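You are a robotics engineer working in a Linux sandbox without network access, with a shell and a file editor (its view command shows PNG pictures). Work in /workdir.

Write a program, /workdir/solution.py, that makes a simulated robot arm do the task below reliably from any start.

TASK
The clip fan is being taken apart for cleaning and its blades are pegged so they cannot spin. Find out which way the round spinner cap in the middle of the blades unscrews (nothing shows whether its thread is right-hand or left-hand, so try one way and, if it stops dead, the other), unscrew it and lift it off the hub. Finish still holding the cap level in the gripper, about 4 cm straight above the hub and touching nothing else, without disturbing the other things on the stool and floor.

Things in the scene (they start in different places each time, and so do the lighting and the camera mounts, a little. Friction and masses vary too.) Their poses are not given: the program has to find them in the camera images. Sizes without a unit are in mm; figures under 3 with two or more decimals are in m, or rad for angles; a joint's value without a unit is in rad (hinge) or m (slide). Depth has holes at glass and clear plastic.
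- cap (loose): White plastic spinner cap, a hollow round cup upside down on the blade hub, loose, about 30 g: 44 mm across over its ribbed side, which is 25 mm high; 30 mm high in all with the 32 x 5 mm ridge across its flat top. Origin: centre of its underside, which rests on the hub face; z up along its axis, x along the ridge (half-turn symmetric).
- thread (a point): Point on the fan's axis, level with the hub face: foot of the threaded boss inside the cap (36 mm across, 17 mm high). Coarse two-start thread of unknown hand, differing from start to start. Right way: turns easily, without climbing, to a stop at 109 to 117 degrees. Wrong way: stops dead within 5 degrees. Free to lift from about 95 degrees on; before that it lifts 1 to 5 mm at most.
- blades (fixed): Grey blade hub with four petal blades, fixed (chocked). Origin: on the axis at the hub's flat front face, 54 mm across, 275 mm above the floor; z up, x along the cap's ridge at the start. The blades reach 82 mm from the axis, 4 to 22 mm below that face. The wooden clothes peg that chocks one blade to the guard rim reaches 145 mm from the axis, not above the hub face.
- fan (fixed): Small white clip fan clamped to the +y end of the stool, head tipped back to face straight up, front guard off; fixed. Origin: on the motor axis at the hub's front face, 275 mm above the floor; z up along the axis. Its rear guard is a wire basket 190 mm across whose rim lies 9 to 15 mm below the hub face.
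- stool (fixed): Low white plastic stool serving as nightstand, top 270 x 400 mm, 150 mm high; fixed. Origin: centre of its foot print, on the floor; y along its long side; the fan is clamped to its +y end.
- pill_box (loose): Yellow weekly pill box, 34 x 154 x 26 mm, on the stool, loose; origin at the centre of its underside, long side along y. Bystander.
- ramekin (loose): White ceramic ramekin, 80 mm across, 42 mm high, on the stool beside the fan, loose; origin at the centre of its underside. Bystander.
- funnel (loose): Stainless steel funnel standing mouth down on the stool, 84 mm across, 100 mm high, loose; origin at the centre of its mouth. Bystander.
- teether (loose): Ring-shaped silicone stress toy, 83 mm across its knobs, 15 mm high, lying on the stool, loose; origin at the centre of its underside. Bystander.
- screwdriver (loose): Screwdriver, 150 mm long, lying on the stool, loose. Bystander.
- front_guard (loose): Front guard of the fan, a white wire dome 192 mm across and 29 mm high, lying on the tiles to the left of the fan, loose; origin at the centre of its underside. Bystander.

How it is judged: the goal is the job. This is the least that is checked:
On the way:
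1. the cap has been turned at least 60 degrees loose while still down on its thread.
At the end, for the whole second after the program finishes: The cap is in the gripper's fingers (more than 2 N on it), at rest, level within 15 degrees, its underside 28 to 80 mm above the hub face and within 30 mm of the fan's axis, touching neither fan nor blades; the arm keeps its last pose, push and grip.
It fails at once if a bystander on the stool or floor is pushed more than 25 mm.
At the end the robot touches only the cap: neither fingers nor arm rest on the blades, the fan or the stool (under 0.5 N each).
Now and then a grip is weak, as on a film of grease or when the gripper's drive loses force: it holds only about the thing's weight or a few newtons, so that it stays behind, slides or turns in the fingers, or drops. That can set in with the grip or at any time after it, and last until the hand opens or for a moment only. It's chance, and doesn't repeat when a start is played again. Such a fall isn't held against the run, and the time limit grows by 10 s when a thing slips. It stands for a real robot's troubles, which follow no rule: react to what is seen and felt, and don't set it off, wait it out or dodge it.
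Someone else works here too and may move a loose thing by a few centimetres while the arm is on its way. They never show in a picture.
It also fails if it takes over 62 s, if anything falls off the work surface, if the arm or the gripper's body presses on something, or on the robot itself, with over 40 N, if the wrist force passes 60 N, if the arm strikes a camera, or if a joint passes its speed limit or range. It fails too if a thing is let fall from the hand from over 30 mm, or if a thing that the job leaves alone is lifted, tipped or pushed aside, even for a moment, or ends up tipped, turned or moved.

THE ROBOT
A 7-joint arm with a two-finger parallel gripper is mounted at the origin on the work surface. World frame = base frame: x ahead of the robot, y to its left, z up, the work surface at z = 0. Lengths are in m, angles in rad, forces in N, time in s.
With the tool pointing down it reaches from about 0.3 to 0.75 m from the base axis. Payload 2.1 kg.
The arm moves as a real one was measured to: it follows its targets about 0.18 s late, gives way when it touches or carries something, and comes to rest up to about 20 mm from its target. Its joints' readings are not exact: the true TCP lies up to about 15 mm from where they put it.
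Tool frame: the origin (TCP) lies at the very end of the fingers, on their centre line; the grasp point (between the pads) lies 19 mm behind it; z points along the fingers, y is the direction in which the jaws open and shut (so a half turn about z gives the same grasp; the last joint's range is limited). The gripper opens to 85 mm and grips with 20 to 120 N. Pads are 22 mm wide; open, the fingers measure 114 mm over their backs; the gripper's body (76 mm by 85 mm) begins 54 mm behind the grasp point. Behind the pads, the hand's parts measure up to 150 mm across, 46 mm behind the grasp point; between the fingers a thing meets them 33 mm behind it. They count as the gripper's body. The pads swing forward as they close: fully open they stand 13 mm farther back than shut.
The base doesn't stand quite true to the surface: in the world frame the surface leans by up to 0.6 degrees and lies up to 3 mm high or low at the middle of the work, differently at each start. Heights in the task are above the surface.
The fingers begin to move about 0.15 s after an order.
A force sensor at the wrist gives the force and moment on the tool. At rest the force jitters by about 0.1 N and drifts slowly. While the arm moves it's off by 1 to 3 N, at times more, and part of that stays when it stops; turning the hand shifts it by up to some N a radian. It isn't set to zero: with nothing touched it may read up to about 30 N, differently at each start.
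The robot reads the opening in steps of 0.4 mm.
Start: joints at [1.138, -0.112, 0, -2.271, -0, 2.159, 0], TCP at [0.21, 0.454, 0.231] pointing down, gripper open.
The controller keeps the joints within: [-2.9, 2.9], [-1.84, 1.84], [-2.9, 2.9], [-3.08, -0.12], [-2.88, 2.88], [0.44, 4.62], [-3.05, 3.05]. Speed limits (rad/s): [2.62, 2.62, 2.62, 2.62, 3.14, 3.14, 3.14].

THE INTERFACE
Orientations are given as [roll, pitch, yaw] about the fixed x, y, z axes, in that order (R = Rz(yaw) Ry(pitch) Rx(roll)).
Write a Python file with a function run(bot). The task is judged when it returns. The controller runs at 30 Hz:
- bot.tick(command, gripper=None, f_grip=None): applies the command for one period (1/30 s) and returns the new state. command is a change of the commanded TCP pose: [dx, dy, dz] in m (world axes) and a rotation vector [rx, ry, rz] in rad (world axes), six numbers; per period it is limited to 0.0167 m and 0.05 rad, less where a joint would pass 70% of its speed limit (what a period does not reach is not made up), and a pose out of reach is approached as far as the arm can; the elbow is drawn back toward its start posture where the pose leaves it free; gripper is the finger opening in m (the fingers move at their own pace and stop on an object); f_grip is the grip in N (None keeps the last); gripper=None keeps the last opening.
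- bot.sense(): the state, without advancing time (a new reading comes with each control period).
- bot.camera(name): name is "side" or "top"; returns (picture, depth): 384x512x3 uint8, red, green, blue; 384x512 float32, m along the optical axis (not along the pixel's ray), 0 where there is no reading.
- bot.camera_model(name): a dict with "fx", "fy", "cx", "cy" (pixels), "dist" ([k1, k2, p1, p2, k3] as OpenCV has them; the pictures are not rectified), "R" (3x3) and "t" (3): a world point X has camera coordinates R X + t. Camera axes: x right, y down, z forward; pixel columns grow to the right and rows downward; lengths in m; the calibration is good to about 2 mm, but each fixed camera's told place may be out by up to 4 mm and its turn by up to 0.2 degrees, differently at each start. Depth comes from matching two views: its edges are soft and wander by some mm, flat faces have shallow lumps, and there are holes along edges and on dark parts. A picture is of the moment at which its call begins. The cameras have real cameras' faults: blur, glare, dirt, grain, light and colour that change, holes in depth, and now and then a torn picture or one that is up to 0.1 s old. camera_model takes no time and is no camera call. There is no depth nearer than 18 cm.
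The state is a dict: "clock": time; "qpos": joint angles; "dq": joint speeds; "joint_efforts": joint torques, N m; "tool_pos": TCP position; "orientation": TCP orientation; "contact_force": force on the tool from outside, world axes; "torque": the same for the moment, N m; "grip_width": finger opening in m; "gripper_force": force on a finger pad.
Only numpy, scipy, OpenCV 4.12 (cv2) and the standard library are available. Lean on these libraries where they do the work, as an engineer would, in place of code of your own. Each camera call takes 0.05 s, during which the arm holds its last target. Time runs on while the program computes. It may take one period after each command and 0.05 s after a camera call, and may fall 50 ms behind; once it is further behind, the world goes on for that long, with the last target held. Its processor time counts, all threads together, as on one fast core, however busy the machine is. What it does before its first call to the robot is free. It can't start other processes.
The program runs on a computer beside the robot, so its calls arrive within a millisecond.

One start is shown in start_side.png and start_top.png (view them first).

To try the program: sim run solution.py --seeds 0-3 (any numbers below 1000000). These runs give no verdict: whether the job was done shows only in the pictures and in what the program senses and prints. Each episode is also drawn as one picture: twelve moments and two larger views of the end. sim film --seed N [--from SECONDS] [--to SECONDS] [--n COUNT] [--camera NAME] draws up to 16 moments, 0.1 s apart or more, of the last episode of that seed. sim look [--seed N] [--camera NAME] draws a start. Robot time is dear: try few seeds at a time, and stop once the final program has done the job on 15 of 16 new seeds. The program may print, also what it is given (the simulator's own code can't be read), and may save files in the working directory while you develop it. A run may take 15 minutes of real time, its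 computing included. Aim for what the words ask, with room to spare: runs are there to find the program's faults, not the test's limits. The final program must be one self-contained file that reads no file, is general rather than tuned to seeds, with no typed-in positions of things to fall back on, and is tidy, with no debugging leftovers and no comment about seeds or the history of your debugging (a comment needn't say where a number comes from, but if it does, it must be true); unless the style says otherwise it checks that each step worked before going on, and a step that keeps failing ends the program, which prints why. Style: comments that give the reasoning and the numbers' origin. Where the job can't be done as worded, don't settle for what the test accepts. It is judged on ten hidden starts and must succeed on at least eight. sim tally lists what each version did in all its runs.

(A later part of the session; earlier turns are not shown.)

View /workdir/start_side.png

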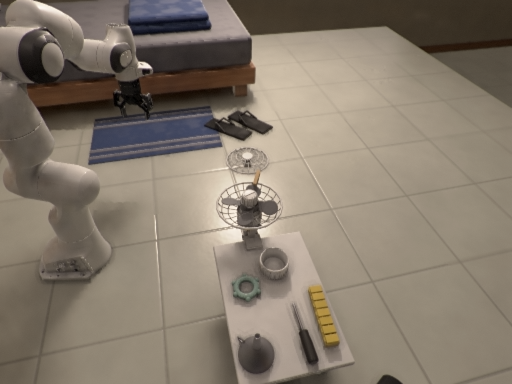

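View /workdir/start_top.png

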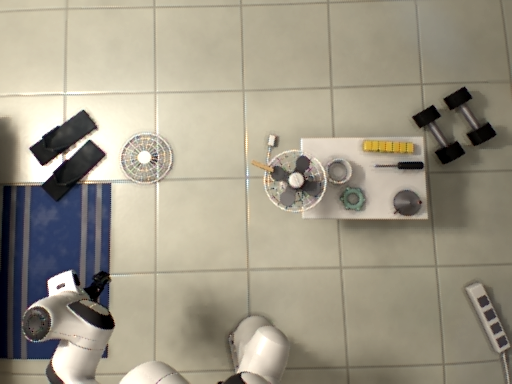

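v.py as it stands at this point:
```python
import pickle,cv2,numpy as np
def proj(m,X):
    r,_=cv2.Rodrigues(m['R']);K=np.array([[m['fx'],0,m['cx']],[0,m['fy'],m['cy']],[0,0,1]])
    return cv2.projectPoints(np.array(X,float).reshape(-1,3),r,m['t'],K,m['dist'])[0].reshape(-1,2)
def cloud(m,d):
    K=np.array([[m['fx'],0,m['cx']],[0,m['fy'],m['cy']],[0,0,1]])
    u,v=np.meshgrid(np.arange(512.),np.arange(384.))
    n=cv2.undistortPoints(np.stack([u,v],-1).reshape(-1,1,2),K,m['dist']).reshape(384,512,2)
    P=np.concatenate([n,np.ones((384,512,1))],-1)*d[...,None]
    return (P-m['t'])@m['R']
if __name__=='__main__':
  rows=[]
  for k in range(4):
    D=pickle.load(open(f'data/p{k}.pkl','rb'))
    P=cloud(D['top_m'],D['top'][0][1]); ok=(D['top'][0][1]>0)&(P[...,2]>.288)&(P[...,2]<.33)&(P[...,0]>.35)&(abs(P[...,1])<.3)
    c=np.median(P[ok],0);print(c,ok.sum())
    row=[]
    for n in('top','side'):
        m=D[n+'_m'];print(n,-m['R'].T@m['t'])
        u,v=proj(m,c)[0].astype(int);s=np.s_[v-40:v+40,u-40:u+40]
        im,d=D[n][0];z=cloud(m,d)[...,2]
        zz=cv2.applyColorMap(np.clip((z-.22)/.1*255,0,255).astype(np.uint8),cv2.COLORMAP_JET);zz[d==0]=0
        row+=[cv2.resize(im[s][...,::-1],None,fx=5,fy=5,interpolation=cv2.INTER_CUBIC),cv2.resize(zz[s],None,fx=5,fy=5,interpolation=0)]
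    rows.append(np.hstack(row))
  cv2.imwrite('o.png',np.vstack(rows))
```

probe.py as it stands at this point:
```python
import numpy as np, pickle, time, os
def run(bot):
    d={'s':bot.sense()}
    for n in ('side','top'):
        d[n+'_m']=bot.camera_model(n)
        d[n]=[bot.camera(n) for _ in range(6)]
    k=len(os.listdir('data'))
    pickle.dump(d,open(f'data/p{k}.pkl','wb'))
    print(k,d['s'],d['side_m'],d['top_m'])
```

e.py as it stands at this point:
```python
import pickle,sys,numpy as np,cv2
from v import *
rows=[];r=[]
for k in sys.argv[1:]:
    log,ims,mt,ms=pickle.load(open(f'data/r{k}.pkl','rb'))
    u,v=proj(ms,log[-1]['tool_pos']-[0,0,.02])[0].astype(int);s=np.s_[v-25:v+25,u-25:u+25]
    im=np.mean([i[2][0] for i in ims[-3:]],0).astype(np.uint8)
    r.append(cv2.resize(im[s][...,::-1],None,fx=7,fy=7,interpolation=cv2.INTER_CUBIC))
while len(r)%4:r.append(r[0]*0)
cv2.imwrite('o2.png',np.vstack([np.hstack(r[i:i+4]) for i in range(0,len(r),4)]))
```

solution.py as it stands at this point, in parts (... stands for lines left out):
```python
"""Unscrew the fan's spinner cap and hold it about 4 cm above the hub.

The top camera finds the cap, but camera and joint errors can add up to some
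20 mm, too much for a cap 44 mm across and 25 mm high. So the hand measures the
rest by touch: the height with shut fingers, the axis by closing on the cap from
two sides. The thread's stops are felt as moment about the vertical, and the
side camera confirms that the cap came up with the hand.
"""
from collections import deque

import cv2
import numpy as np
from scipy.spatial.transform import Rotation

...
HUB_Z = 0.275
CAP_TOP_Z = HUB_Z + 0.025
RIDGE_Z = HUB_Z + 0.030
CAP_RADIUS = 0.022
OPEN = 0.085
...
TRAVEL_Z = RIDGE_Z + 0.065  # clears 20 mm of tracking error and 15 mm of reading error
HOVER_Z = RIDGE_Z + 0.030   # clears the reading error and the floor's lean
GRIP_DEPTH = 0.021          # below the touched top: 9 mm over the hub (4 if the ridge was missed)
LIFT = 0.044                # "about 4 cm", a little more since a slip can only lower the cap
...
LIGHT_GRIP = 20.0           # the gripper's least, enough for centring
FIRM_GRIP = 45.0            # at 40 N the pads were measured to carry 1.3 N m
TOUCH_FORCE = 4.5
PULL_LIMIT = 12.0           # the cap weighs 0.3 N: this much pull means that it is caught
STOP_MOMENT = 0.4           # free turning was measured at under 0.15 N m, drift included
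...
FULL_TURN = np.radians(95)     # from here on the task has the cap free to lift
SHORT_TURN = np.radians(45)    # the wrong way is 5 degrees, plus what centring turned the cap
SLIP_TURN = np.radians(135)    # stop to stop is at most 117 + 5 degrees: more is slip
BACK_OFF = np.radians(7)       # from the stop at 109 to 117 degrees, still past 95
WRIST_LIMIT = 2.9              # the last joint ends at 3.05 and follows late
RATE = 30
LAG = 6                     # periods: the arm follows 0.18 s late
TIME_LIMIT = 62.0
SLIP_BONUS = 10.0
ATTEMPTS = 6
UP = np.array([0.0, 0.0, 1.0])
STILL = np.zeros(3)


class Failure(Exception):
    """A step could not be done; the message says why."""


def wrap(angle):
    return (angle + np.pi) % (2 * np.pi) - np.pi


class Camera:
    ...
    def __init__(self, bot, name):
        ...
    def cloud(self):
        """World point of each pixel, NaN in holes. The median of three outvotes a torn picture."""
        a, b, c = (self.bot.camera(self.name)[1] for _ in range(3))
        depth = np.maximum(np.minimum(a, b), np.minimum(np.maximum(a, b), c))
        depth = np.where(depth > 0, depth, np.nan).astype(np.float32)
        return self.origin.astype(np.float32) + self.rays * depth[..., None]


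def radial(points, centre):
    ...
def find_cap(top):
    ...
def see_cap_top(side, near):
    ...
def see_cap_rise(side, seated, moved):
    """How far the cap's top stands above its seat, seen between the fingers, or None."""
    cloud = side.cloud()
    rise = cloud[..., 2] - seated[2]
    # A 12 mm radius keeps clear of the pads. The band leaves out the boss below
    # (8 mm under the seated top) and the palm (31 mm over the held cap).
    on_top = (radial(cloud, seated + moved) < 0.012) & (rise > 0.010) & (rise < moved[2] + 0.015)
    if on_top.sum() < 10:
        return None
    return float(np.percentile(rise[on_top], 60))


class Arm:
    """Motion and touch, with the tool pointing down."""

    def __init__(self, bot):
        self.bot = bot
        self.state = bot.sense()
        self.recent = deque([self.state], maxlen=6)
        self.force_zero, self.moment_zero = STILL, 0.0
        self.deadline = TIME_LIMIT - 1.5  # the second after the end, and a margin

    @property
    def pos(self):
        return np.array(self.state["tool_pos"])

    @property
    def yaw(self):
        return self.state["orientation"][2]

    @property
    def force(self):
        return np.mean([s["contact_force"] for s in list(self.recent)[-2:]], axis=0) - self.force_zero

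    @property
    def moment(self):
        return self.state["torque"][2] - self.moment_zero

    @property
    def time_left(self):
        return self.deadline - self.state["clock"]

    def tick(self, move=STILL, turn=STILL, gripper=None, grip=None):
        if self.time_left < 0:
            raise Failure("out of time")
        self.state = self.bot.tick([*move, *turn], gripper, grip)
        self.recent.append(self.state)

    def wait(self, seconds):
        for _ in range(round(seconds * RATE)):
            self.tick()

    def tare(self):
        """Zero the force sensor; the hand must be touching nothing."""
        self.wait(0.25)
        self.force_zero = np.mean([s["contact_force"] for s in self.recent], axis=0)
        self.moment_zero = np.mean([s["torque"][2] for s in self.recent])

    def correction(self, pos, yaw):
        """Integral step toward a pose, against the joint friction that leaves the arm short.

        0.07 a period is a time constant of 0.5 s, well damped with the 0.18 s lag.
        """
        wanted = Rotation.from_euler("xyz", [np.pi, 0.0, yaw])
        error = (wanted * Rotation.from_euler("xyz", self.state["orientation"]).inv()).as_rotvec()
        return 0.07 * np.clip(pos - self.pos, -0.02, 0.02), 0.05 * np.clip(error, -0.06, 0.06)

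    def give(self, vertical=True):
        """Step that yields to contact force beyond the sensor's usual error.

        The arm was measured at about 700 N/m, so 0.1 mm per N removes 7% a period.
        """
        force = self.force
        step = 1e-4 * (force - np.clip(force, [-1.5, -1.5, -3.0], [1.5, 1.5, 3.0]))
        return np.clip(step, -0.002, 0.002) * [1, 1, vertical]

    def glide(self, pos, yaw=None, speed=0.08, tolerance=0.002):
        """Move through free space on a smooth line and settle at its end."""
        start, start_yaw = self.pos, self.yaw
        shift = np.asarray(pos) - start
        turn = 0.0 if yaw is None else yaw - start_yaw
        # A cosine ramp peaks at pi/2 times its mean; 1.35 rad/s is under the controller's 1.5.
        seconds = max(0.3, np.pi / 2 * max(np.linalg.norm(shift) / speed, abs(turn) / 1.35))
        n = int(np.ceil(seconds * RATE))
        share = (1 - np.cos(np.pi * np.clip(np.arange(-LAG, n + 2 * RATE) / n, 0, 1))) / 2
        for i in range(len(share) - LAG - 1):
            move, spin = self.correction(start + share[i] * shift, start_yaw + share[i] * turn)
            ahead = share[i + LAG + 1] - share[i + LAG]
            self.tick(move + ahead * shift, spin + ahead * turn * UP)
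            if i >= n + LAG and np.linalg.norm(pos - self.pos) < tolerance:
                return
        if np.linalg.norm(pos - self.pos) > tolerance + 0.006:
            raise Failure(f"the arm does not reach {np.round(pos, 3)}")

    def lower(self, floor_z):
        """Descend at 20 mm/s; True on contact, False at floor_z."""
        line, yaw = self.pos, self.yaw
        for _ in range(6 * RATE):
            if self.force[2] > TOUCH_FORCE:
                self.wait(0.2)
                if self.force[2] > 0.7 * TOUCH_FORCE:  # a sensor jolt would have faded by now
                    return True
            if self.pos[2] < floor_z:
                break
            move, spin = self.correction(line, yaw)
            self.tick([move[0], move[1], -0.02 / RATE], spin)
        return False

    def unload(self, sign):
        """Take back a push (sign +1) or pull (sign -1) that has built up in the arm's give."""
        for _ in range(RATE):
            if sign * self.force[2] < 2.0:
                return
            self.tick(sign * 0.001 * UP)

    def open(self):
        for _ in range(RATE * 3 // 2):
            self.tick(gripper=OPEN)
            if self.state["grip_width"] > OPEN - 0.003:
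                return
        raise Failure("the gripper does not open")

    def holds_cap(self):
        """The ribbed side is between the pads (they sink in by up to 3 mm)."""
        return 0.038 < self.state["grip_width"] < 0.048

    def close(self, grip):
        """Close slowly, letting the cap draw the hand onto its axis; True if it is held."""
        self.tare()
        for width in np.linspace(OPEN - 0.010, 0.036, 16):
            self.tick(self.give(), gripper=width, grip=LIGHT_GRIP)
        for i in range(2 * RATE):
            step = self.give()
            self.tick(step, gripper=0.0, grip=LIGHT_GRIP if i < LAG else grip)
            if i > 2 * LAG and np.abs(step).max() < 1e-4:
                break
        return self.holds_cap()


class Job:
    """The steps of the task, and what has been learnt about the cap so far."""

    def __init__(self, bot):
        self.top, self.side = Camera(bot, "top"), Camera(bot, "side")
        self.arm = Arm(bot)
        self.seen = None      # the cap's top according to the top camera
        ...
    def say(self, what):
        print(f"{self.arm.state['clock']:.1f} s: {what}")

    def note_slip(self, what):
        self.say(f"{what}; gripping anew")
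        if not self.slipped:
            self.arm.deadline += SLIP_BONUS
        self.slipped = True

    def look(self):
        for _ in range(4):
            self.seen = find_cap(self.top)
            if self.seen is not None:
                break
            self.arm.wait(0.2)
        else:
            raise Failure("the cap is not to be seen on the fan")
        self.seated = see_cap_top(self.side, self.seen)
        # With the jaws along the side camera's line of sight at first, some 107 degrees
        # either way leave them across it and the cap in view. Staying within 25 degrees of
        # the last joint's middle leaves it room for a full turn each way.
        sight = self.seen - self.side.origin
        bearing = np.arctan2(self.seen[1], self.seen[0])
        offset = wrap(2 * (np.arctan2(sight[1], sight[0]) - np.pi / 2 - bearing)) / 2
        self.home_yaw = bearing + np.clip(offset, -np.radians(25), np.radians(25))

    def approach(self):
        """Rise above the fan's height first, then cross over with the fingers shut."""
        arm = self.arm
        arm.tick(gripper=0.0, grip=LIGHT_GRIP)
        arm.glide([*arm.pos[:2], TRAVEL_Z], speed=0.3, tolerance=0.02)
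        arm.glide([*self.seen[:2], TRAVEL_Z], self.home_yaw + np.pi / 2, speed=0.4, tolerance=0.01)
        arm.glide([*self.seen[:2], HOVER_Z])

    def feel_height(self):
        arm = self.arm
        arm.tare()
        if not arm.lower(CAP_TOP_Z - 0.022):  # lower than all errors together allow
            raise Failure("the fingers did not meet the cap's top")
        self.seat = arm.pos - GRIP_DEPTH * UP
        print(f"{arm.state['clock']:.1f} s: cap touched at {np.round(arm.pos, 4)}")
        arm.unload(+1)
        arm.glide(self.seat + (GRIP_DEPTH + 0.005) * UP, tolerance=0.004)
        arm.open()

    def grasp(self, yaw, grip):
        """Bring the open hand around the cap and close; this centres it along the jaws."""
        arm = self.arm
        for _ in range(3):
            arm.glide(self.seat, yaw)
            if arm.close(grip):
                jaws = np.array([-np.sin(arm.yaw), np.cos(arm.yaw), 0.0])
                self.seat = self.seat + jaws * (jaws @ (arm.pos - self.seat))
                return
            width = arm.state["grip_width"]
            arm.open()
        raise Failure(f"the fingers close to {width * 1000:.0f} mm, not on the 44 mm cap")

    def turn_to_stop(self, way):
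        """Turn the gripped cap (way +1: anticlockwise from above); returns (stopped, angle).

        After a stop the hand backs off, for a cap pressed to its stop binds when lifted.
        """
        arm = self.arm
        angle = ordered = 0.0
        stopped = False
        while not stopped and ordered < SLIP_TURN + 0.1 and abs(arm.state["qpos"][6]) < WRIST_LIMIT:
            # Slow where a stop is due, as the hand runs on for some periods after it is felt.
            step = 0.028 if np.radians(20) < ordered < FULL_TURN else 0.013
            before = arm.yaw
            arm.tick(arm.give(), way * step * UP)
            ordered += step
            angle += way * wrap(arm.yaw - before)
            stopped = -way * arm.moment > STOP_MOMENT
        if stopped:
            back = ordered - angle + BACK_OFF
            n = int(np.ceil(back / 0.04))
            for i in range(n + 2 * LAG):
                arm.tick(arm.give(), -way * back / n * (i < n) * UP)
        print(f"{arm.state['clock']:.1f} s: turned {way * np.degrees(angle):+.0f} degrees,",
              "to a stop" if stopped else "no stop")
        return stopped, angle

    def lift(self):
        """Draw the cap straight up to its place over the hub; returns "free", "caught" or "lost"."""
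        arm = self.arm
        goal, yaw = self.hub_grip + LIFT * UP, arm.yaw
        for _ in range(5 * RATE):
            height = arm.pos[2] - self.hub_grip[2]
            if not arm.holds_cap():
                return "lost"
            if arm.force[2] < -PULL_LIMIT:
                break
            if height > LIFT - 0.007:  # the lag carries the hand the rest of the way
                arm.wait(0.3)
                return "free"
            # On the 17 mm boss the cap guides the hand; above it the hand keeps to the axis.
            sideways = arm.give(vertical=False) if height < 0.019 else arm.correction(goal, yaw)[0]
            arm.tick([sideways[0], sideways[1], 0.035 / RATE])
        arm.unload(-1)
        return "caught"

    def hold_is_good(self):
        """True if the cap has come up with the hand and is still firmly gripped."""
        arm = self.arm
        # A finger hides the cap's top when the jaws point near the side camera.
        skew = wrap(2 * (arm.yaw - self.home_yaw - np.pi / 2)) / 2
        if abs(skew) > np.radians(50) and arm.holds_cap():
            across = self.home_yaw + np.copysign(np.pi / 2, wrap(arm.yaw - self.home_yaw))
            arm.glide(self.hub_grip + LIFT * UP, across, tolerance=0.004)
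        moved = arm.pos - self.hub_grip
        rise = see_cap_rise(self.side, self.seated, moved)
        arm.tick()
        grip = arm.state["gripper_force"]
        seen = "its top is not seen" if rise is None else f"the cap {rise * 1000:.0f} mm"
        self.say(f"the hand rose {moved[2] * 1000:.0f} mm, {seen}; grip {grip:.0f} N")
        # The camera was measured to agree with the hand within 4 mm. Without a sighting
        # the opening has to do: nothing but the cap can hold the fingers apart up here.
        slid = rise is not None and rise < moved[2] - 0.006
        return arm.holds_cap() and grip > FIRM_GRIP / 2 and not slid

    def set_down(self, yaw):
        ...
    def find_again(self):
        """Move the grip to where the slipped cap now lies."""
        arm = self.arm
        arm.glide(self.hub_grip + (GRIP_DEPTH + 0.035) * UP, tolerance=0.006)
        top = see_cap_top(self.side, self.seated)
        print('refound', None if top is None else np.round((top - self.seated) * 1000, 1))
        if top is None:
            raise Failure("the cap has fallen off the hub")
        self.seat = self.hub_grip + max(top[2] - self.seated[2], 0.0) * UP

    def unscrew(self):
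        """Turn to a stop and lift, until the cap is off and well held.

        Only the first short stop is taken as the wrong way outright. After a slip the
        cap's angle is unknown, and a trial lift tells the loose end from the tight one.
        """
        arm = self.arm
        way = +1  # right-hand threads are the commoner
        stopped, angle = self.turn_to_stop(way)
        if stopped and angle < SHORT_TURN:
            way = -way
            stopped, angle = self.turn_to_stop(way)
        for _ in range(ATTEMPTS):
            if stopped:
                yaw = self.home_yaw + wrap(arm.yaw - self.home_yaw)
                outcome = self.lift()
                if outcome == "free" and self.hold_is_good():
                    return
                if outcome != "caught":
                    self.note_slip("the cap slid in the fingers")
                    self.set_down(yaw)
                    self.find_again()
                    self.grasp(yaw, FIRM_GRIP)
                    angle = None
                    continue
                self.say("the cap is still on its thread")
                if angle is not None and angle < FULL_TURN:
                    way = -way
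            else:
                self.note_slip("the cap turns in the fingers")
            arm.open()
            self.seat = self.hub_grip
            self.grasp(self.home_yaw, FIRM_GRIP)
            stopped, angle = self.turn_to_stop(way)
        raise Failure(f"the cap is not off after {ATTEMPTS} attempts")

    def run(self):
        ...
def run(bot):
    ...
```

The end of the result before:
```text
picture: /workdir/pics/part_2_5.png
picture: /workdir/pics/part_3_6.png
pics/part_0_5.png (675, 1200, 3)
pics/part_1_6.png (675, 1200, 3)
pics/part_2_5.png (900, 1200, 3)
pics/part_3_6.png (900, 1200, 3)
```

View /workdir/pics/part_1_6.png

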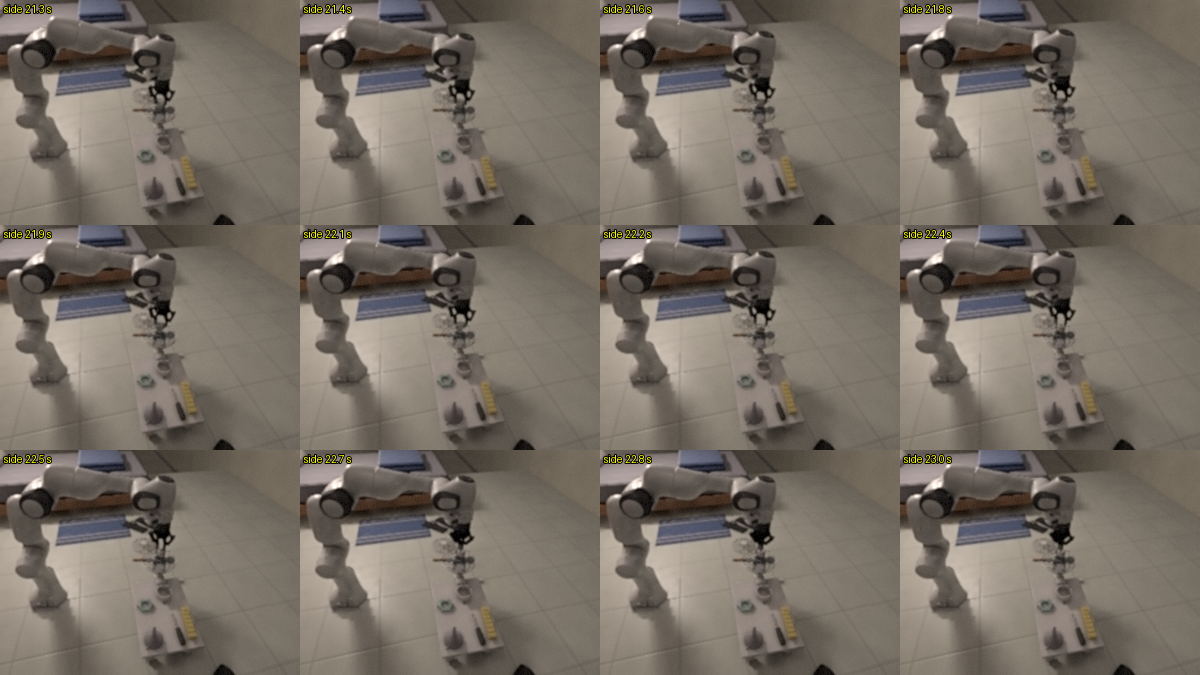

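```bash
cd /workdir; cat > f.py <<'E'
import pickle,sys,numpy as np,cv2
from v import *
rows=[]
for k in sys.argv[1:]:
    log,ims,mt,ms=pickle.load(open(f'data/r{k}.pkl','rb'))
    p=[l for l in log if l['tag']=='turn_to_stop'][0]['tool_pos']
    u,v=proj(ms,p+[0,0,.01])[0].astype(int);s=np.s_[v-30:v+25,u-27:u+28]
    S=[i for i in ims if i[1]=='side'];r=[]
    for j in range(1,len(S),3):
        im=cv2.resize(S[j][2][0][s][...,::-1],None,fx=5,fy=5,interpolation=cv2.INTER_CUBIC)
        cv2.putText(im,'%s %.1f'%(k,log[max(S[j][0]-1,0)]['clock']),(3,15),0,.5,(0,255,255));r.append(im)
    r=(r+[r[0]*0]*6)[:6];rows.append(np.hstack(r))
cv2.imwrite('o2.png',np.vstack(rows))
E
python f.py 60772 59051 60427 59996;python pl.py data/r59051.pkl o.png 21 28
```

View /workdir/o2.png

View /workdir/o.png

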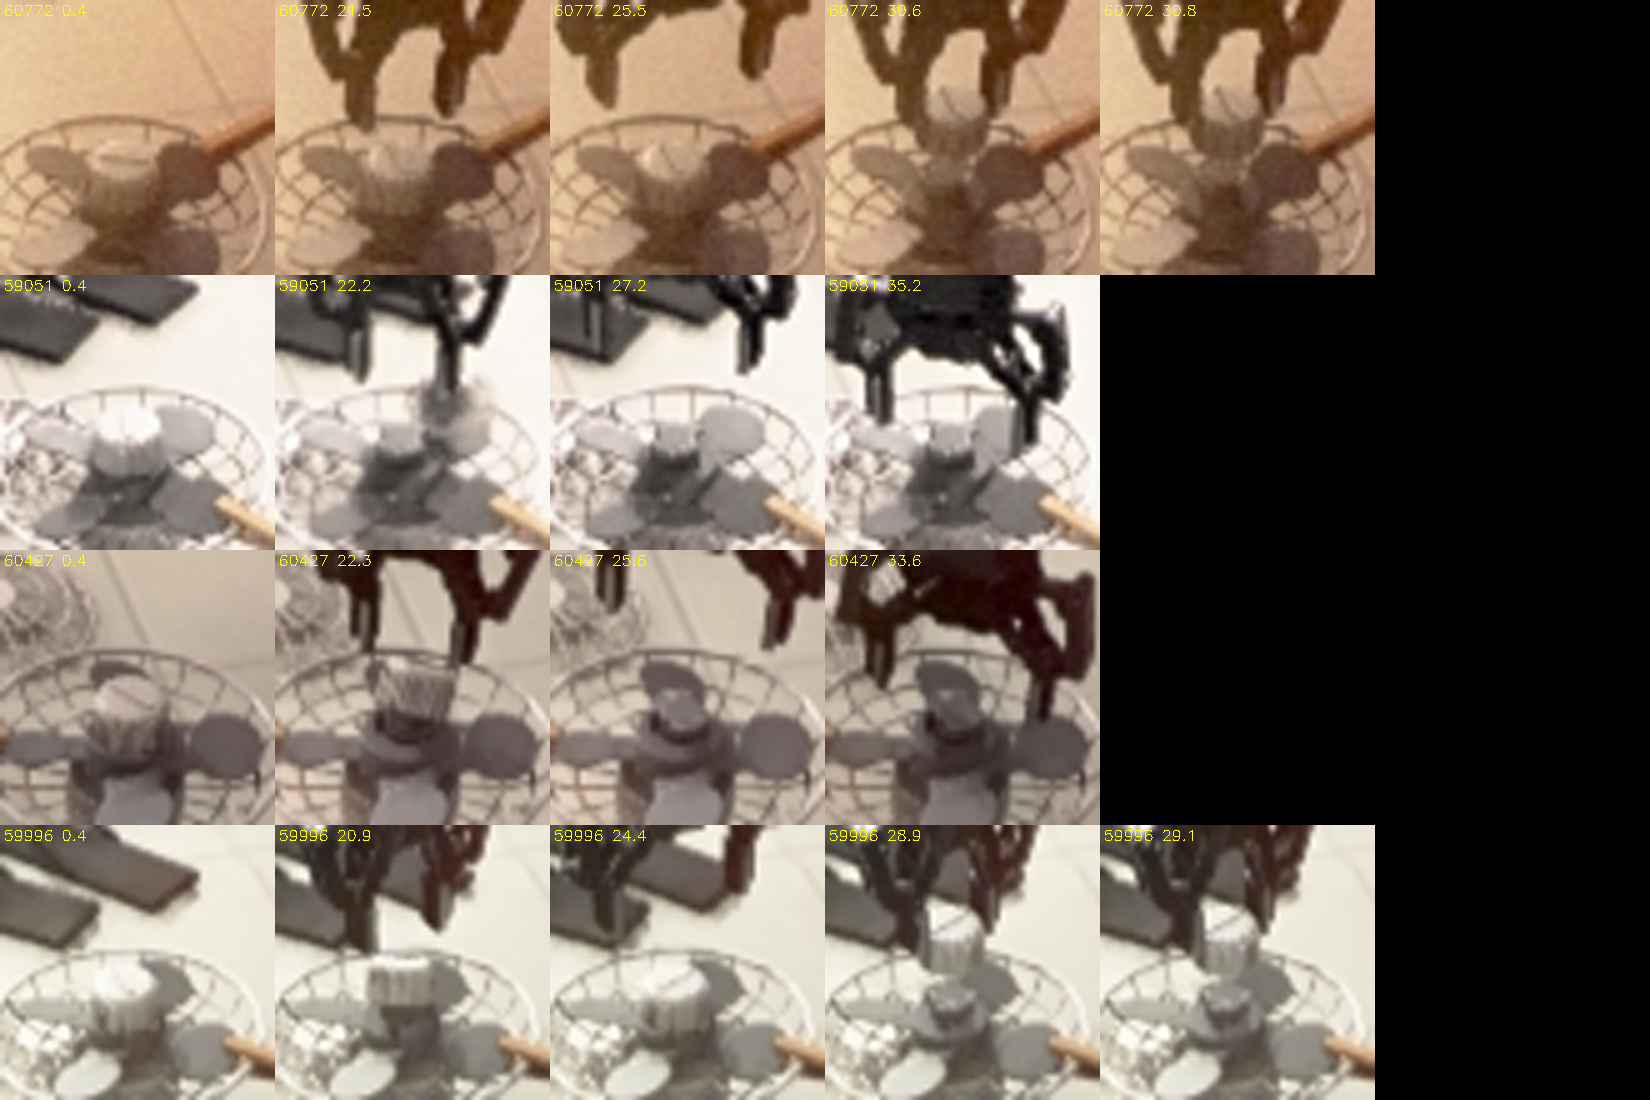

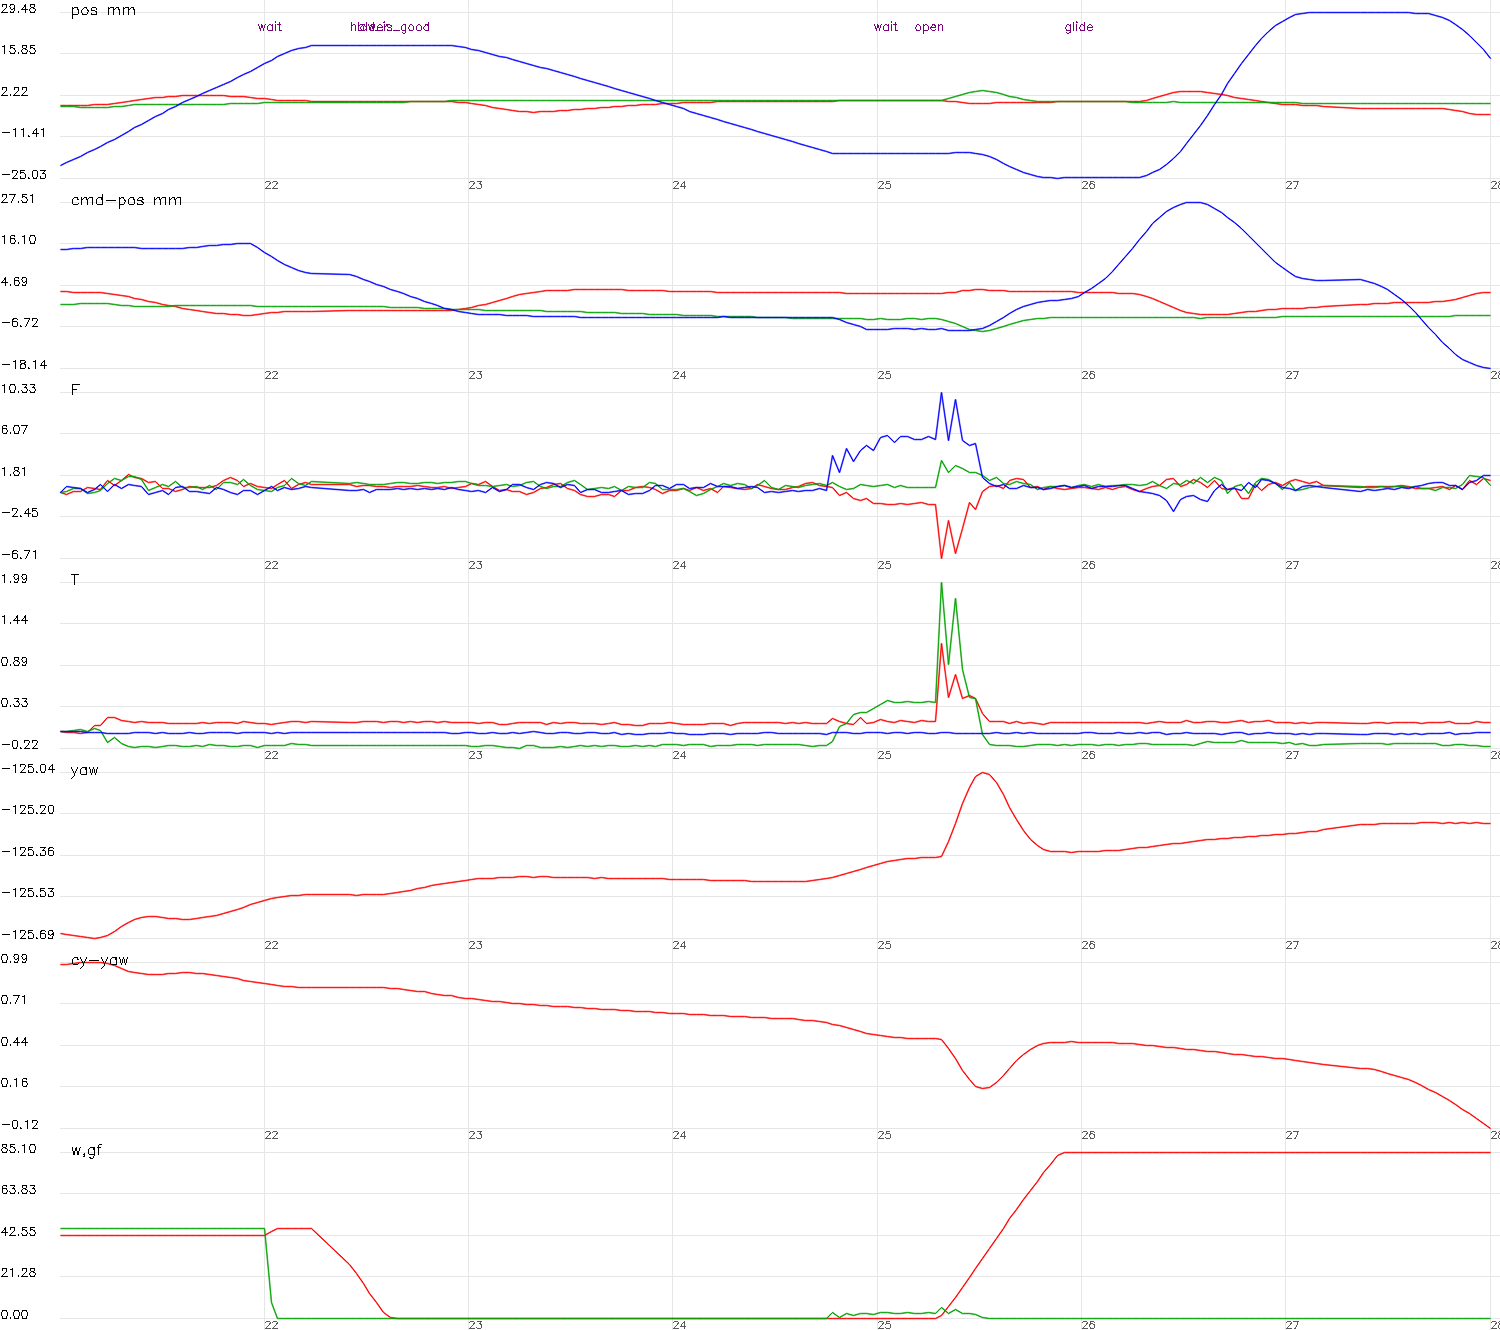

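```bash
cd /workdir; cat > solution.py <<'E'
"""Unscrew the fan's spinner cap and hold it about 4 cm above the hub.

A camera finds the cap, but camera and joint errors can add up to some 20 mm,
too much for a cap 44 mm across and 25 mm high. So the hand measures the rest
by touch: the height with shut fingers, the axis by closing on the cap from two
sides. The thread's stops are felt as moment about the vertical, and the side
camera confirms that the cap came up with the hand.
"""
from collections import deque

import cv2
import numpy as np
from scipy.spatial.transform import Rotation

# Sizes from the task (m).
HUB_Z = 0.275
CAP_TOP_Z = HUB_Z + 0.025
RIDGE_Z = HUB_Z + 0.030
CAP_RADIUS = 0.022
OPEN = 0.085

# Heights (m).
TRAVEL_Z = RIDGE_Z + 0.065  # clears 20 mm of tracking error and 15 mm of reading error
HOVER_Z = RIDGE_Z + 0.030   # clears the reading error and the floor's lean
GRIP_DEPTH = 0.021          # below the touched top: 9 mm over the hub, 4 if the ridge was missed
LIFT = 0.043                # "about 4 cm", a little more since a slip can only lower the cap

# Forces (N) and moments (N m).
LIGHT_GRIP = 20.0           # the gripper's least, enough for centring
FIRM_GRIP = 45.0            # at 40 N the pads were measured to carry 1.3 N m
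TOUCH_FORCE = 4.5           # above the sensor's 1 to 3 N of error in motion
PULL_LIMIT = 12.0           # the cap weighs 0.3 N: this much pull means that it is caught
STOP_MOMENT = 0.4           # free turning was measured at under 0.2 N m, drift included

# Angles (rad).
FULL_TURN = np.radians(95)   # from here on the task has the cap free to lift
SHORT_TURN = np.radians(45)  # the wrong way is 5 degrees, plus what centring turned the cap
SLIP_TURN = np.radians(135)  # stop to stop is at most 117 + 5 degrees, plus the pads' give
BACK_OFF = np.radians(7)     # from the stop at 109 to 117 degrees, still past 95
WRIST_LIMIT = 2.9            # the last joint ends at 3.05 and follows late

RATE = 30
LAG = 6                      # periods: the arm follows 0.18 s late
TIME_LIMIT = 62.0
SLIP_BONUS = 10.0
ATTEMPTS = 6
UP = np.array([0.0, 0.0, 1.0])
ZERO = np.zeros(3)


class Failure(Exception):
    """A step could not be done; the message says why."""


def wrap(angle):
    return (angle + np.pi) % (2 * np.pi) - np.pi


def wrap_jaws(angle):
    """The same for a jaw direction, which a half turn leaves unchanged."""
    return wrap(2 * angle) / 2


def radial(points, centre):
    return np.hypot(points[..., 0] - centre[0], points[..., 1] - centre[1])


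class Camera:
    """A fixed depth camera. Depth alone is used, so the lighting matters little."""

    def __init__(self, bot, name):
        self.bot, self.name = bot, name
        model = bot.camera_model(name)
        rotation = np.asarray(model["R"])
        matrix = np.array([[model["fx"], 0, model["cx"]], [0, model["fy"], model["cy"]], [0, 0, 1]])
        pixels = np.stack(np.meshgrid(np.arange(512.0), np.arange(384.0)), axis=-1)
        flat = cv2.undistortPoints(pixels.reshape(-1, 1, 2), matrix, np.asarray(model["dist"]))
        rays = np.dstack([flat.reshape(384, 512, 2), np.ones((384, 512))])
        self.rays = (rays @ rotation).astype(np.float32)
        self.origin = (-rotation.T @ np.asarray(model["t"])).astype(np.float32)
        self.focal = model["fx"]

    def cloud(self):
        """World point of each pixel, NaN in holes. The median of three outvotes a torn picture."""
        a, b, c = (self.bot.camera(self.name)[1] for _ in range(3))
        depth = np.maximum(np.minimum(a, b), np.minimum(np.maximum(a, b), c))
        return self.origin + self.rays * np.where(depth > 0, depth, np.nan)[..., None]

    def find_cap(self):
        """Centre of the cap's top, or None.

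        The cap is the one plateau of its size at its height that has blades and
        nothing taller around it, which tells it from parts of the arm.
        """
        cloud = self.cloud()
        z, reach = cloud[..., 2], radial(cloud, ZERO)
        raised = (z > HUB_Z + 0.012) & (z < RIDGE_Z + 0.030) & (reach > 0.25) & (reach < 0.85)
        count, labels, stats, _ = cv2.connectedComponentsWithStats(raised.astype(np.uint8))
        high = cloud[z > HUB_Z - 0.035]
        best, most_blades = None, 0
        for label in np.flatnonzero(stats[1:, cv2.CC_STAT_AREA] > 30) + 1:
            blob = cloud[labels == label]
            height = np.percentile(blob[:, 2], 80)
            plateau = blob[blob[:, 2] > height - 0.010]
            centre = plateau.mean(axis=0)
            cap_pixels = np.pi * (CAP_RADIUS * self.focal / np.linalg.norm(centre - self.origin)) ** 2
            distance = radial(high, centre)
            ring = high[(distance > 0.040) & (distance < 0.082), 2]
            blades = np.sum(ring < height - 0.015)
            if (0.4 < len(plateau) / cap_pixels < 2.0
                    and blades > max(most_blades, 0.5 * cap_pixels, 0.9 * ring.size)):
                best, most_blades = np.array([centre[0], centre[1], height]), blades
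        return best

    def top_near(self, axis):
        """Centre of the highest face on the fan's axis, or None; the hand must be out of the way."""
        cloud = self.cloud()
        z = cloud[..., 2]
        points = cloud[(radial(cloud, axis) < 0.035) & (z > HUB_Z) & (z < RIDGE_Z + 0.030)]
        if len(points) < 40:
            return None
        return np.median(points[points[:, 2] > np.percentile(points[:, 2], 90) - 0.006], axis=0)

    def rise_in_hand(self, seated, moved):
        """How far the cap's top, seen between the fingers, stands above its seat, or None."""
        cloud = self.cloud()
        rise = cloud[..., 2] - seated[2]
        # A 12 mm radius keeps clear of the pads. The band leaves out the boss below
        # (8 mm under the seated top) and the palm (over 30 mm above the held cap).
        on_top = (radial(cloud, seated + moved) < 0.012) & (rise > 0.010) & (rise < moved[2] + 0.015)
        if on_top.sum() < 10:
            return None
        return float(np.percentile(rise[on_top], 60))


class Arm:
    """Motion and touch, with the tool pointing down."""

    def __init__(self, bot):
        self.bot = bot
        self.state = bot.sense()
        self.yaw = self.state["orientation"][2]  # kept continuous past a half turn
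        self.recent = deque([self.state], maxlen=6)
        self.force_zero, self.moment_zero = ZERO, 0.0
        self.deadline = TIME_LIMIT

    @property
    def pos(self):
        return np.array(self.state["tool_pos"])

    @property
    def force(self):
        return np.mean([s["contact_force"] for s in list(self.recent)[-2:]], axis=0) - self.force_zero

    @property
    def moment(self):
        return self.state["torque"][2] - self.moment_zero

    def tick(self, move=ZERO, turn=ZERO, gripper=None, grip=None):
        if self.state["clock"] > self.deadline:
            raise Failure("out of time")
        self.state = self.bot.tick([*move, *turn], gripper, grip)
        self.yaw += wrap(self.state["orientation"][2] - self.yaw)
        self.recent.append(self.state)

    def wait(self, seconds):
        for _ in range(round(seconds * RATE)):
            self.tick()

    def tare(self):
        """Zero the force sensor; the hand must be touching nothing."""
        self.wait(0.25)
        self.force_zero = np.mean([s["contact_force"] for s in self.recent], axis=0)
        self.moment_zero = np.mean([s["torque"][2] for s in self.recent])

    def correction(self, pos, yaw):
        """Integral step (move, turn) toward a pose, since the arm comes to rest off its target.

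        0.07 a period is a time constant of 0.5 s, well damped with the 0.18 s lag.
        """
        wanted = Rotation.from_euler("xyz", [np.pi, 0.0, yaw])
        error = (wanted * Rotation.from_euler("xyz", self.state["orientation"]).inv()).as_rotvec()
        return 0.07 * np.clip(pos - self.pos, -0.02, 0.02), 0.05 * np.clip(error, -0.06, 0.06)

    def give(self):
        """Step that yields to contact force beyond the sensor's usual error.

        The arm was measured at about 700 N/m vertically, so 0.1 mm per N removes 7% a
        period. The vertical allowance is larger because the closing pads press forward.
        """
        force, allowed = self.force, np.array([1.5, 1.5, 3.0])
        return np.clip(1e-4 * (force - np.clip(force, -allowed, allowed)), -0.002, 0.002)

    def glide(self, pos, yaw=None, speed=0.08, tolerance=0.002):
        """Move through free space on a smooth line and settle at its end."""
        start, start_yaw = self.pos, self.yaw
        shift = np.asarray(pos) - start
        turn = 0.0 if yaw is None else yaw - start_yaw
        # A cosine ramp peaks at pi/2 times its mean; 1.35 rad/s is under the controller's 1.5.
        seconds = max(0.3, np.pi / 2 * max(np.linalg.norm(shift) / speed, abs(turn) / 1.35))
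        n = int(np.ceil(seconds * RATE))
        share = (1 - np.cos(np.pi * np.clip(np.arange(-LAG, n + 2 * RATE) / n, 0, 1))) / 2
        for i in range(len(share) - LAG - 1):
            # The order runs LAG periods ahead of the pose that the arm is held to.
            move, spin = self.correction(start + share[i] * shift, start_yaw + share[i] * turn)
            ahead = share[i + LAG + 1] - share[i + LAG]
            self.tick(move + ahead * shift, spin + ahead * turn * UP)
            if i >= n + LAG and np.linalg.norm(pos - self.pos) < tolerance:
                return
        if np.linalg.norm(pos - self.pos) > tolerance + 0.006:
            raise Failure(f"the arm does not reach {np.round(pos, 3)}")

    def lower(self, bottom):
        """Descend toward a point at 20 mm/s; True on contact, False on reaching its height."""
        yaw = self.yaw
        for _ in range(6 * RATE):
            if self.force[2] > TOUCH_FORCE:
                self.wait(0.2)
                if self.force[2] > 0.7 * TOUCH_FORCE:  # a sensor jolt would have faded by now
                    return True
            if self.pos[2] < bottom[2]:
                break
            move, spin = self.correction(bottom, yaw)
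            self.tick([move[0], move[1], -0.02 / RATE], spin)
        return False

    def unload(self, sign):
        """Take back a push (sign +1) or pull (sign -1) that has built up in the arm's give."""
        for _ in range(RATE):
            if sign * self.force[2] < 2.0:
                return
            self.tick(sign * 0.001 * UP)

    def open(self):
        for _ in range(2 * RATE):
            self.tick(gripper=OPEN)
            if self.state["grip_width"] > OPEN - 0.003:
                return
        raise Failure("the gripper does not open")

    def holds_cap(self):
        """The opening fits the 44 mm side (the pads sink in by 2 mm), not the boss or the ridge."""
        return 0.038 < self.state["grip_width"] < 0.048

    def close(self, grip):
        """Close slowly, letting the cap draw the hand onto its axis; True if it is held."""
        self.tare()
        for width in np.linspace(OPEN - 0.010, 0.036, 16):
            self.tick(self.give(), gripper=width, grip=LIGHT_GRIP)
        for i in range(2 * RATE):
            step = self.give()
            self.tick(step, gripper=0.0, grip=LIGHT_GRIP if i < LAG else grip)
            if i > 2 * LAG and np.abs(step).max() < 1e-4:
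                break
        return self.holds_cap()


class Job:
    """The steps of the task, and what has been learnt about the cap so far."""

    def __init__(self, bot):
        self.top, self.side = Camera(bot, "top"), Camera(bot, "side")
        self.arm = Arm(bot)
        self.seen = None      # the cap's top in the world, good to about a centimetre
        self.seated = None    # the same for the side camera alone, whose errors then cancel
        self.home_yaw = None  # the hand's yaw when it starts a turn
        self.seat = None      # the TCP reading with the pads around the seated cap

    def say(self, what):
        print(f"{self.arm.state['clock']:.1f} s: {what}")

    def note_slip(self, what):
        self.say(f"{what}; gripping anew")
        self.arm.deadline = TIME_LIMIT + SLIP_BONUS

    def look(self):
        """Find the cap, with the side camera if glare or dirt blinds the top one."""
        for camera in (self.top, self.top, self.side) * 2:
            self.seen = camera.find_cap()
            if self.seen is not None:
                break
        else:
            raise Failure("the cap is not to be seen on the fan")
        self.seated = self.side.top_near(self.seen)
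        # With the jaws along the side camera's line of sight at first, some 110 degrees
        # either way leave them across it and the cap in view. Staying within 25 degrees of
        # the last joint's middle leaves it room for a full turn each way.
        sight = self.seen - self.side.origin
        bearing = np.arctan2(self.seen[1], self.seen[0])
        offset = wrap_jaws(np.arctan2(sight[1], sight[0]) - np.pi / 2 - bearing)
        self.home_yaw = bearing + np.clip(offset, -np.radians(25), np.radians(25))

    def across_yaw(self):
        """The nearer of the two yaws at which the side camera looks between the fingers."""
        return self.home_yaw + np.copysign(np.pi / 2, self.arm.yaw - self.home_yaw)

    def approach(self):
        """Rise above the fan's height first, then cross over with the fingers shut."""
        arm = self.arm
        arm.tick(gripper=0.0, grip=LIGHT_GRIP)
        arm.glide([*arm.pos[:2], TRAVEL_Z], speed=0.3, tolerance=0.02)
        arm.glide([*self.seen[:2], TRAVEL_Z], self.across_yaw(), speed=0.4, tolerance=0.01)
        arm.glide([*self.seen[:2], HOVER_Z])

    def feel_height(self):
        arm = self.arm
        arm.tare()
        if not arm.lower([*self.seen[:2], CAP_TOP_Z - 0.022]):  # past reading error and lean
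            raise Failure("the fingers did not meet the cap's top")
        self.seat = arm.pos - GRIP_DEPTH * UP
        self.say(f"cap touched at {np.round(arm.pos, 3)}")
        arm.unload(+1)
        arm.glide(self.seat + (GRIP_DEPTH + 0.005) * UP, tolerance=0.004)
        arm.open()

    def grasp(self, yaw, grip, raised=0.0):
        """Bring the open hand around the cap, `raised` above its seat, and close on it."""
        arm = self.arm
        for _ in range(3):
            arm.glide(self.seat + raised * UP, yaw)
            if arm.close(grip):
                return
            width = arm.state["grip_width"]
            arm.open()
        raise Failure(f"the fingers close to {width * 1000:.0f} mm, not on the 44 mm cap")

    def centre_and_grip(self):
        """Closing centres the hand along the jaws only, so it takes two grips a quarter turn apart."""
        arm = self.arm
        self.grasp(self.across_yaw(), LIGHT_GRIP)
        jaws = np.array([-np.sin(arm.yaw), np.cos(arm.yaw), 0.0])
        self.seat = self.seat + jaws * (jaws @ (arm.pos - self.seat))
        arm.open()
        self.grasp(self.home_yaw, FIRM_GRIP)
        self.seat[:2] = arm.pos[:2]

    def turn_to_stop(self, way):
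        """Turn the gripped cap (way +1: anticlockwise from above); returns (stopped, angle).

        After a stop the hand backs off, for a cap pressed to its stop binds when lifted.
        """
        arm = self.arm
        start, angle, ordered, stopped = arm.yaw, 0.0, 0.0, False
        for _ in range(6 * RATE):
            if stopped or angle > SLIP_TURN or abs(arm.state["qpos"][6]) > WRIST_LIMIT:
                break
            # Slow where a stop is due, as the hand runs on for some periods after it is felt.
            step = 0.028 if np.radians(20) < ordered < FULL_TURN else 0.013
            arm.tick(arm.give(), way * step * UP)
            ordered += step
            angle = way * (arm.yaw - start)
            stopped = -way * arm.moment > STOP_MOMENT
        if stopped:
            back = ordered - angle + BACK_OFF
            n = int(np.ceil(back / 0.04))  # under the controller's 0.05 rad a period
            for i in range(n + 2 * LAG):
                arm.tick(arm.give(), -way * back / n * UP if i < n else ZERO)
        self.say(f"turned {way * np.degrees(angle):+.0f} degrees, {'to a' if stopped else 'no'} stop")
        return stopped, angle

    def lift(self):
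        """Draw the cap straight up to its place over the hub; returns "free", "caught" or "lost"."""
        arm = self.arm
        yaw = arm.yaw
        for _ in range(5 * RATE):
            height = arm.pos[2] - self.seat[2]
            if not arm.holds_cap():
                return "lost"
            if arm.force[2] < -PULL_LIMIT:
                break
            if height > LIFT - 0.007:  # the lag carries the hand the rest of the way
                arm.wait(0.3)
                return "free"
            # On the 17 mm boss the cap guides the hand; above it the hand keeps to the axis.
            sideways = arm.give() if height < 0.019 else arm.correction(self.seat, yaw)[0]
            arm.tick([sideways[0], sideways[1], 0.035 / RATE])
        arm.unload(-1)
        return "caught"

    def hold_is_good(self):
        """True if the cap has come up with the hand and is still firmly gripped."""
        arm = self.arm
        if abs(arm.yaw - self.across_yaw()) > np.radians(50) and arm.holds_cap():
            arm.glide(self.seat + LIFT * UP, self.across_yaw(), tolerance=0.004)
            arm.wait(0.2)
        moved = arm.pos - self.seat
        rise = None if self.seated is None else self.side.rise_in_hand(self.seated, moved)
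        arm.tick()
        grip = arm.state["gripper_force"]
        seen = "the cap's top is not seen" if rise is None else f"the cap {rise * 1000:.0f} mm"
        self.say(f"the hand rose {moved[2] * 1000:.0f} mm, {seen}; grip {grip:.0f} N")
        # The camera was measured to agree with the hand within about 4 mm. Without a sighting
        # the opening has to do: nothing but the cap can hold the fingers apart up here.
        slid = rise is not None and rise < moved[2] - 0.008
        return arm.holds_cap() and grip > FIRM_GRIP / 2 and not slid

    def set_down(self, yaw):
        """Put back whatever the hand still holds, turned as it came off, and open."""
        arm = self.arm
        arm.wait(0.4)  # empty fingers have shut by then; they must not come down on the cap
        if arm.state["grip_width"] > 0.003 and arm.state["gripper_force"] > 0.1:
            if abs(arm.yaw - yaw) > 0.1:
                arm.glide(arm.pos, yaw, tolerance=0.004)
            arm.lower(self.seat + 0.004 * UP)
            arm.unload(+1)
        arm.open()

    def see_perch(self):
        """Lift the open hand clear and return how high the slipped cap lies above its seat."""
        self.arm.glide(self.seat + 0.060 * UP, self.across_yaw(), speed=0.12, tolerance=0.006)
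        top = None if self.seated is None else self.side.top_near(self.seated)
        if top is None:
            return 0.0  # the grip will tell whether it is there
        self.say(f"the top on the hub is {(top[2] - self.seated[2]) * 1000:+.0f} mm from before")
        if top[2] < self.seated[2] - 0.007:  # the bare boss ends 8 to 13 mm under the cap's top
            raise Failure("the cap has fallen off the hub")
        return max(top[2] - self.seated[2] - 0.004, 0.0)  # 4 mm for the camera's error

    def grip_again(self):
        """Take hold of a slipped cap.

        It may have landed askew on the boss. Closing on it stands it upright between the
        pads, so a grip from each side lets it drop back or at least squares it.
        """
        raised = self.see_perch()
        for _ in range(2):
            if raised == 0.0:
                break
            for yaw in (self.across_yaw(), self.home_yaw):
                self.grasp(yaw, LIGHT_GRIP, raised)
                self.arm.open()
            raised = self.see_perch()
        self.grasp(self.across_yaw(), FIRM_GRIP, raised)

    def unscrew(self):
        """Turn to a stop and lift, until the cap is off and well held.

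        Only the first short stop is taken as the wrong way outright. After a slip the
        cap's angle is unknown, and a trial lift tells the loose end from the tight one.
        """
        arm = self.arm
        way = +1  # right-hand threads are the commoner
        stopped, angle = self.turn_to_stop(way)
        if stopped and angle < SHORT_TURN:
            way = -way
            stopped, angle = self.turn_to_stop(way)
        short_stop = angle < FULL_TURN
        for _ in range(ATTEMPTS):
            if stopped:
                yaw = arm.yaw
                outcome = self.lift()
                if outcome == "free" and self.hold_is_good():
                    return
                if outcome != "caught":
                    self.note_slip("the cap slid in the fingers")
                    self.set_down(yaw)
                    self.grip_again()
                    short_stop = False  # the cap may have turned, so being caught proves nothing
                    continue
                self.say("the cap is still on its thread")
                if short_stop:
                    way = -way
            else:
                self.note_slip("the cap turns in the fingers")
            arm.open()
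            self.grasp(self.home_yaw, FIRM_GRIP)
            stopped, angle = self.turn_to_stop(way)
            short_stop = angle < FULL_TURN
        raise Failure(f"the cap is not off after {ATTEMPTS} attempts")


def run(bot):
    job = Job(bot)
    try:
        job.look()
        job.approach()
        job.feel_height()
        job.centre_and_grip()
        job.unscrew()
        job.say("done, the cap is held above the hub")
    except Failure as failure:
        job.say(f"stopped: {failure}")
E
sed -i 's/    k=len.*/    k=int(abs(d["top_m"]["t"][1])*1e6)/; s/    print(k.*//' probe.py
sim run probe.py --seeds 100-123 >/dev/null
cat > t.py <<'E'
import pickle,glob,numpy as np,solution as S
np.set_printoptions(precision=1,suppress=True)
class B:
    def __init__(s,D):s.D=D;s.i=0
    def camera_model(s,n):return s.D[n+'_m']
    def camera(s,n):s.i+=1;return s.D[n][s.i%6]
for f in sorted(glob.glob('data/p*.pkl')):
    b=B(pickle.load(open(f,'rb')));t,s=S.Camera(b,'top'),S.Camera(b,'side')
    a,a2,c=t.find_cap(),t.find_cap(),s.find_cap()
    D=lambda x:None if x is None or a is None else (x-a)*1e3
    print(f[5:],None if a is None else a*1e3,D(a2),D(c),*([D(s.top_near(a)),D(s.top_near(a))] if a is not None else []))
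E
python t.py
```

```text
p0.pkl [ 492.9 -121.8  302. ] [-1.  -1.6  0.5] [-2.1 -4.8 -5.2] [-3.  -3.7 -6. ] [-2.1 -5.7 -6.3]
p1.pkl [ 639.8 -118.3  300.9] [0.2 0.7 0.9] [ -4.3 -13.8   3.8] [ -4.2 -13.7   4.5] [ -3.6 -14.5   3.1]
p2.pkl [ 588.3 -107.4  302.6] [0.9 0.2 1. ] [ 6.   0.9 -4.7] [ 4.9  0.1 -5.2] [ 5.6 -0.9 -5.7]
p3.pkl [502.9  77.1 300. ] [ 0.8 -0.4  1.1] [ -0.2 -11.2  -1. ] [ -1.2 -12.5  -1.8] [ -0.7 -13.4  -2.4]
p569952.pkl [509.6 -22.6 302.4] [0.8 1.5 0.2] [ 7.5 -7.6 -1. ] [  5.3 -10.   -3.5] [ 6.2 -7.7 -2.1]
p571979.pkl [ 526.9 -114.4  293.9] [ 0.9 -0.1 -1.1] [-5.4 -5.   7.4] [-6.8 -2.6  8.9] [-5.2 -5.5  6. ]
p575045.pkl [568.9 -84.  300.5] [-1.3 -1.6  1.3] [ 0.8 -8.9 -0.4] [ 1.4 -9.9 -2. ] [-0.1 -9.4 -1.6]
p576143.pkl [ 560.7 -145.3  299.9] [ 1.1  0.5 -0.2] [-1.5 -2.9  6.2] [-3.5 -4.1  6.1] [-1.8 -3.8  5.6]
p576444.pkl [ 628.6 -139.4  305.2] [-0.4  0.3  0.3] [ 6.6 -8.5 -2.4] [ 6.9 -8.2 -3.8] [ 6.3 -9.8 -3.3]
p576574.pkl [622.   73.4 303.2] [-0.9 -0.3 -0.1] [ 4.  -8.7  0.6] [  2.7 -10.5   0.4] [ 5.1 -9.7 -0.2]
p578001.pkl [484.   54.8 306.9] [1. 0. 0.] [ 2.1 -5.6  1.8] [ 2.4 -5.4  0. ] [ 2.6 -4.8  1.1]
p580694.pkl [545.5 -52.1 299. ] [0.6 2.1 0.3] [ -5.7 -12.1   2.8] [ -6.7 -13.9   1.3] [ -6.1 -13.7   2.3]
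p580844.pkl [551.3  54.9 303.2] [-0.5  0.1 -0.3] [ -1.  -14.4  -2.5] [  0.4 -14.4  -2.3] [  0.2 -13.7  -3.4]
p584658.pkl [584.2  45.3 303.4] [-0.4 -1.5 -0.9] [-2.   0.8  3.1] [-0.7 -1.4  3.4] [-2.9  0.2  2.6]
p585697.pkl [615.8   7.7 299.1] [-0.   0.6  0.3] [-3.8 -7.6  1.9] [-4.7 -9.3  1.4] [-4.9 -9.   1.3]
p589002.pkl [647.5  17.7 306.2] [-0.  -0.3  0.8] [-0.  -2.9 -3.7] [ 1.4 -3.2 -4.5] [-0.7 -3.3 -4.5]
p594147.pkl [656.1 -33.3 312.2] [ 0.6 -0.2  1. ] [  2.   -1.9 -14.5] [ -0.1  -3.6 -13.2] [  1.3  -2.6 -15.2]
p595200.pkl [ 576.2 -165.5  300.1] [0.2 0.3 1.1] [-2.1 -5.3 -4.7] [-2.5 -7.5 -5.8] [-1.9 -5.8 -6.1]
p595782.pkl [ 627.4 -178.4  301.1] [ 0.8 -0.   0.2] [-0.7  1.1 -4.5] [-2.5 -1.6 -6.7] [-1.1 -0.1 -5.6]
p596046.pkl [569.   97.8 303.7] [ 0.5 -1.4  0. ] [ -7.5 -12.   -3.1] [ -8.4 -13.8  -3.7] [ -9.  -12.6  -4.1]
p597044.pkl [ 592.6 -166.5  304.1] [-0.2 -1.   0.8] [ -5.1 -11.2   0.5] [ -4.1 -12.   -0.6] [ -4.9 -11.4  -0.6]
p597645.pkl [569.  -43.2 301.9] [-0.7 -0.9  0. ] [ 6.2 -5.  -2. ] [ 5.  -4.1 -4.6] [ 5.7 -5.8 -2.9]
p603109.pkl [ 533.  -139.7  309.8] [-0.4  0.8  0. ] [-1.8 -4.1 -2.1] [-2.9 -4.1 -1.9] [-3.1 -5.  -3. ]
p604025.pkl [566.6 -21.1 300.7] [-0.9  1.1  1.2] [ -2.1 -13.7  -3.4] [ -4.4 -17.1  -4.2] [ -2.1 -15.2  -4.4]
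p606377.pkl [ 514.2 -142.4  303.6] [1.  0.6 1. ] [-4.4 -5.1 -2.8] [-3.8 -6.1 -4.6] [-3.9 -6.1 -3.8]
p607930.pkl [ 599.1 -137.5  304. ] [ 0.5 -1.1  1.3] [  5.6 -11.1  -3.4] [ 3.6 -9.3 -1.6] [ 5.4 -9.7 -4.9]
p609610.pkl [ 560.2 -107.   302.3] [ 1.2  1.5 -0.7] [ 6.   2.3 -1.3] [ 6.7  4.1 -2.3] [ 5.2  2.4 -2.5]
p612322.pkl [584.5 -12.7 306.9] [-1.3  0.9 -0.2] [ 1.6 -1.  -3.1] [ 0.4 -3.2 -3.7] [ 0.9 -4.5 -3.6]
```

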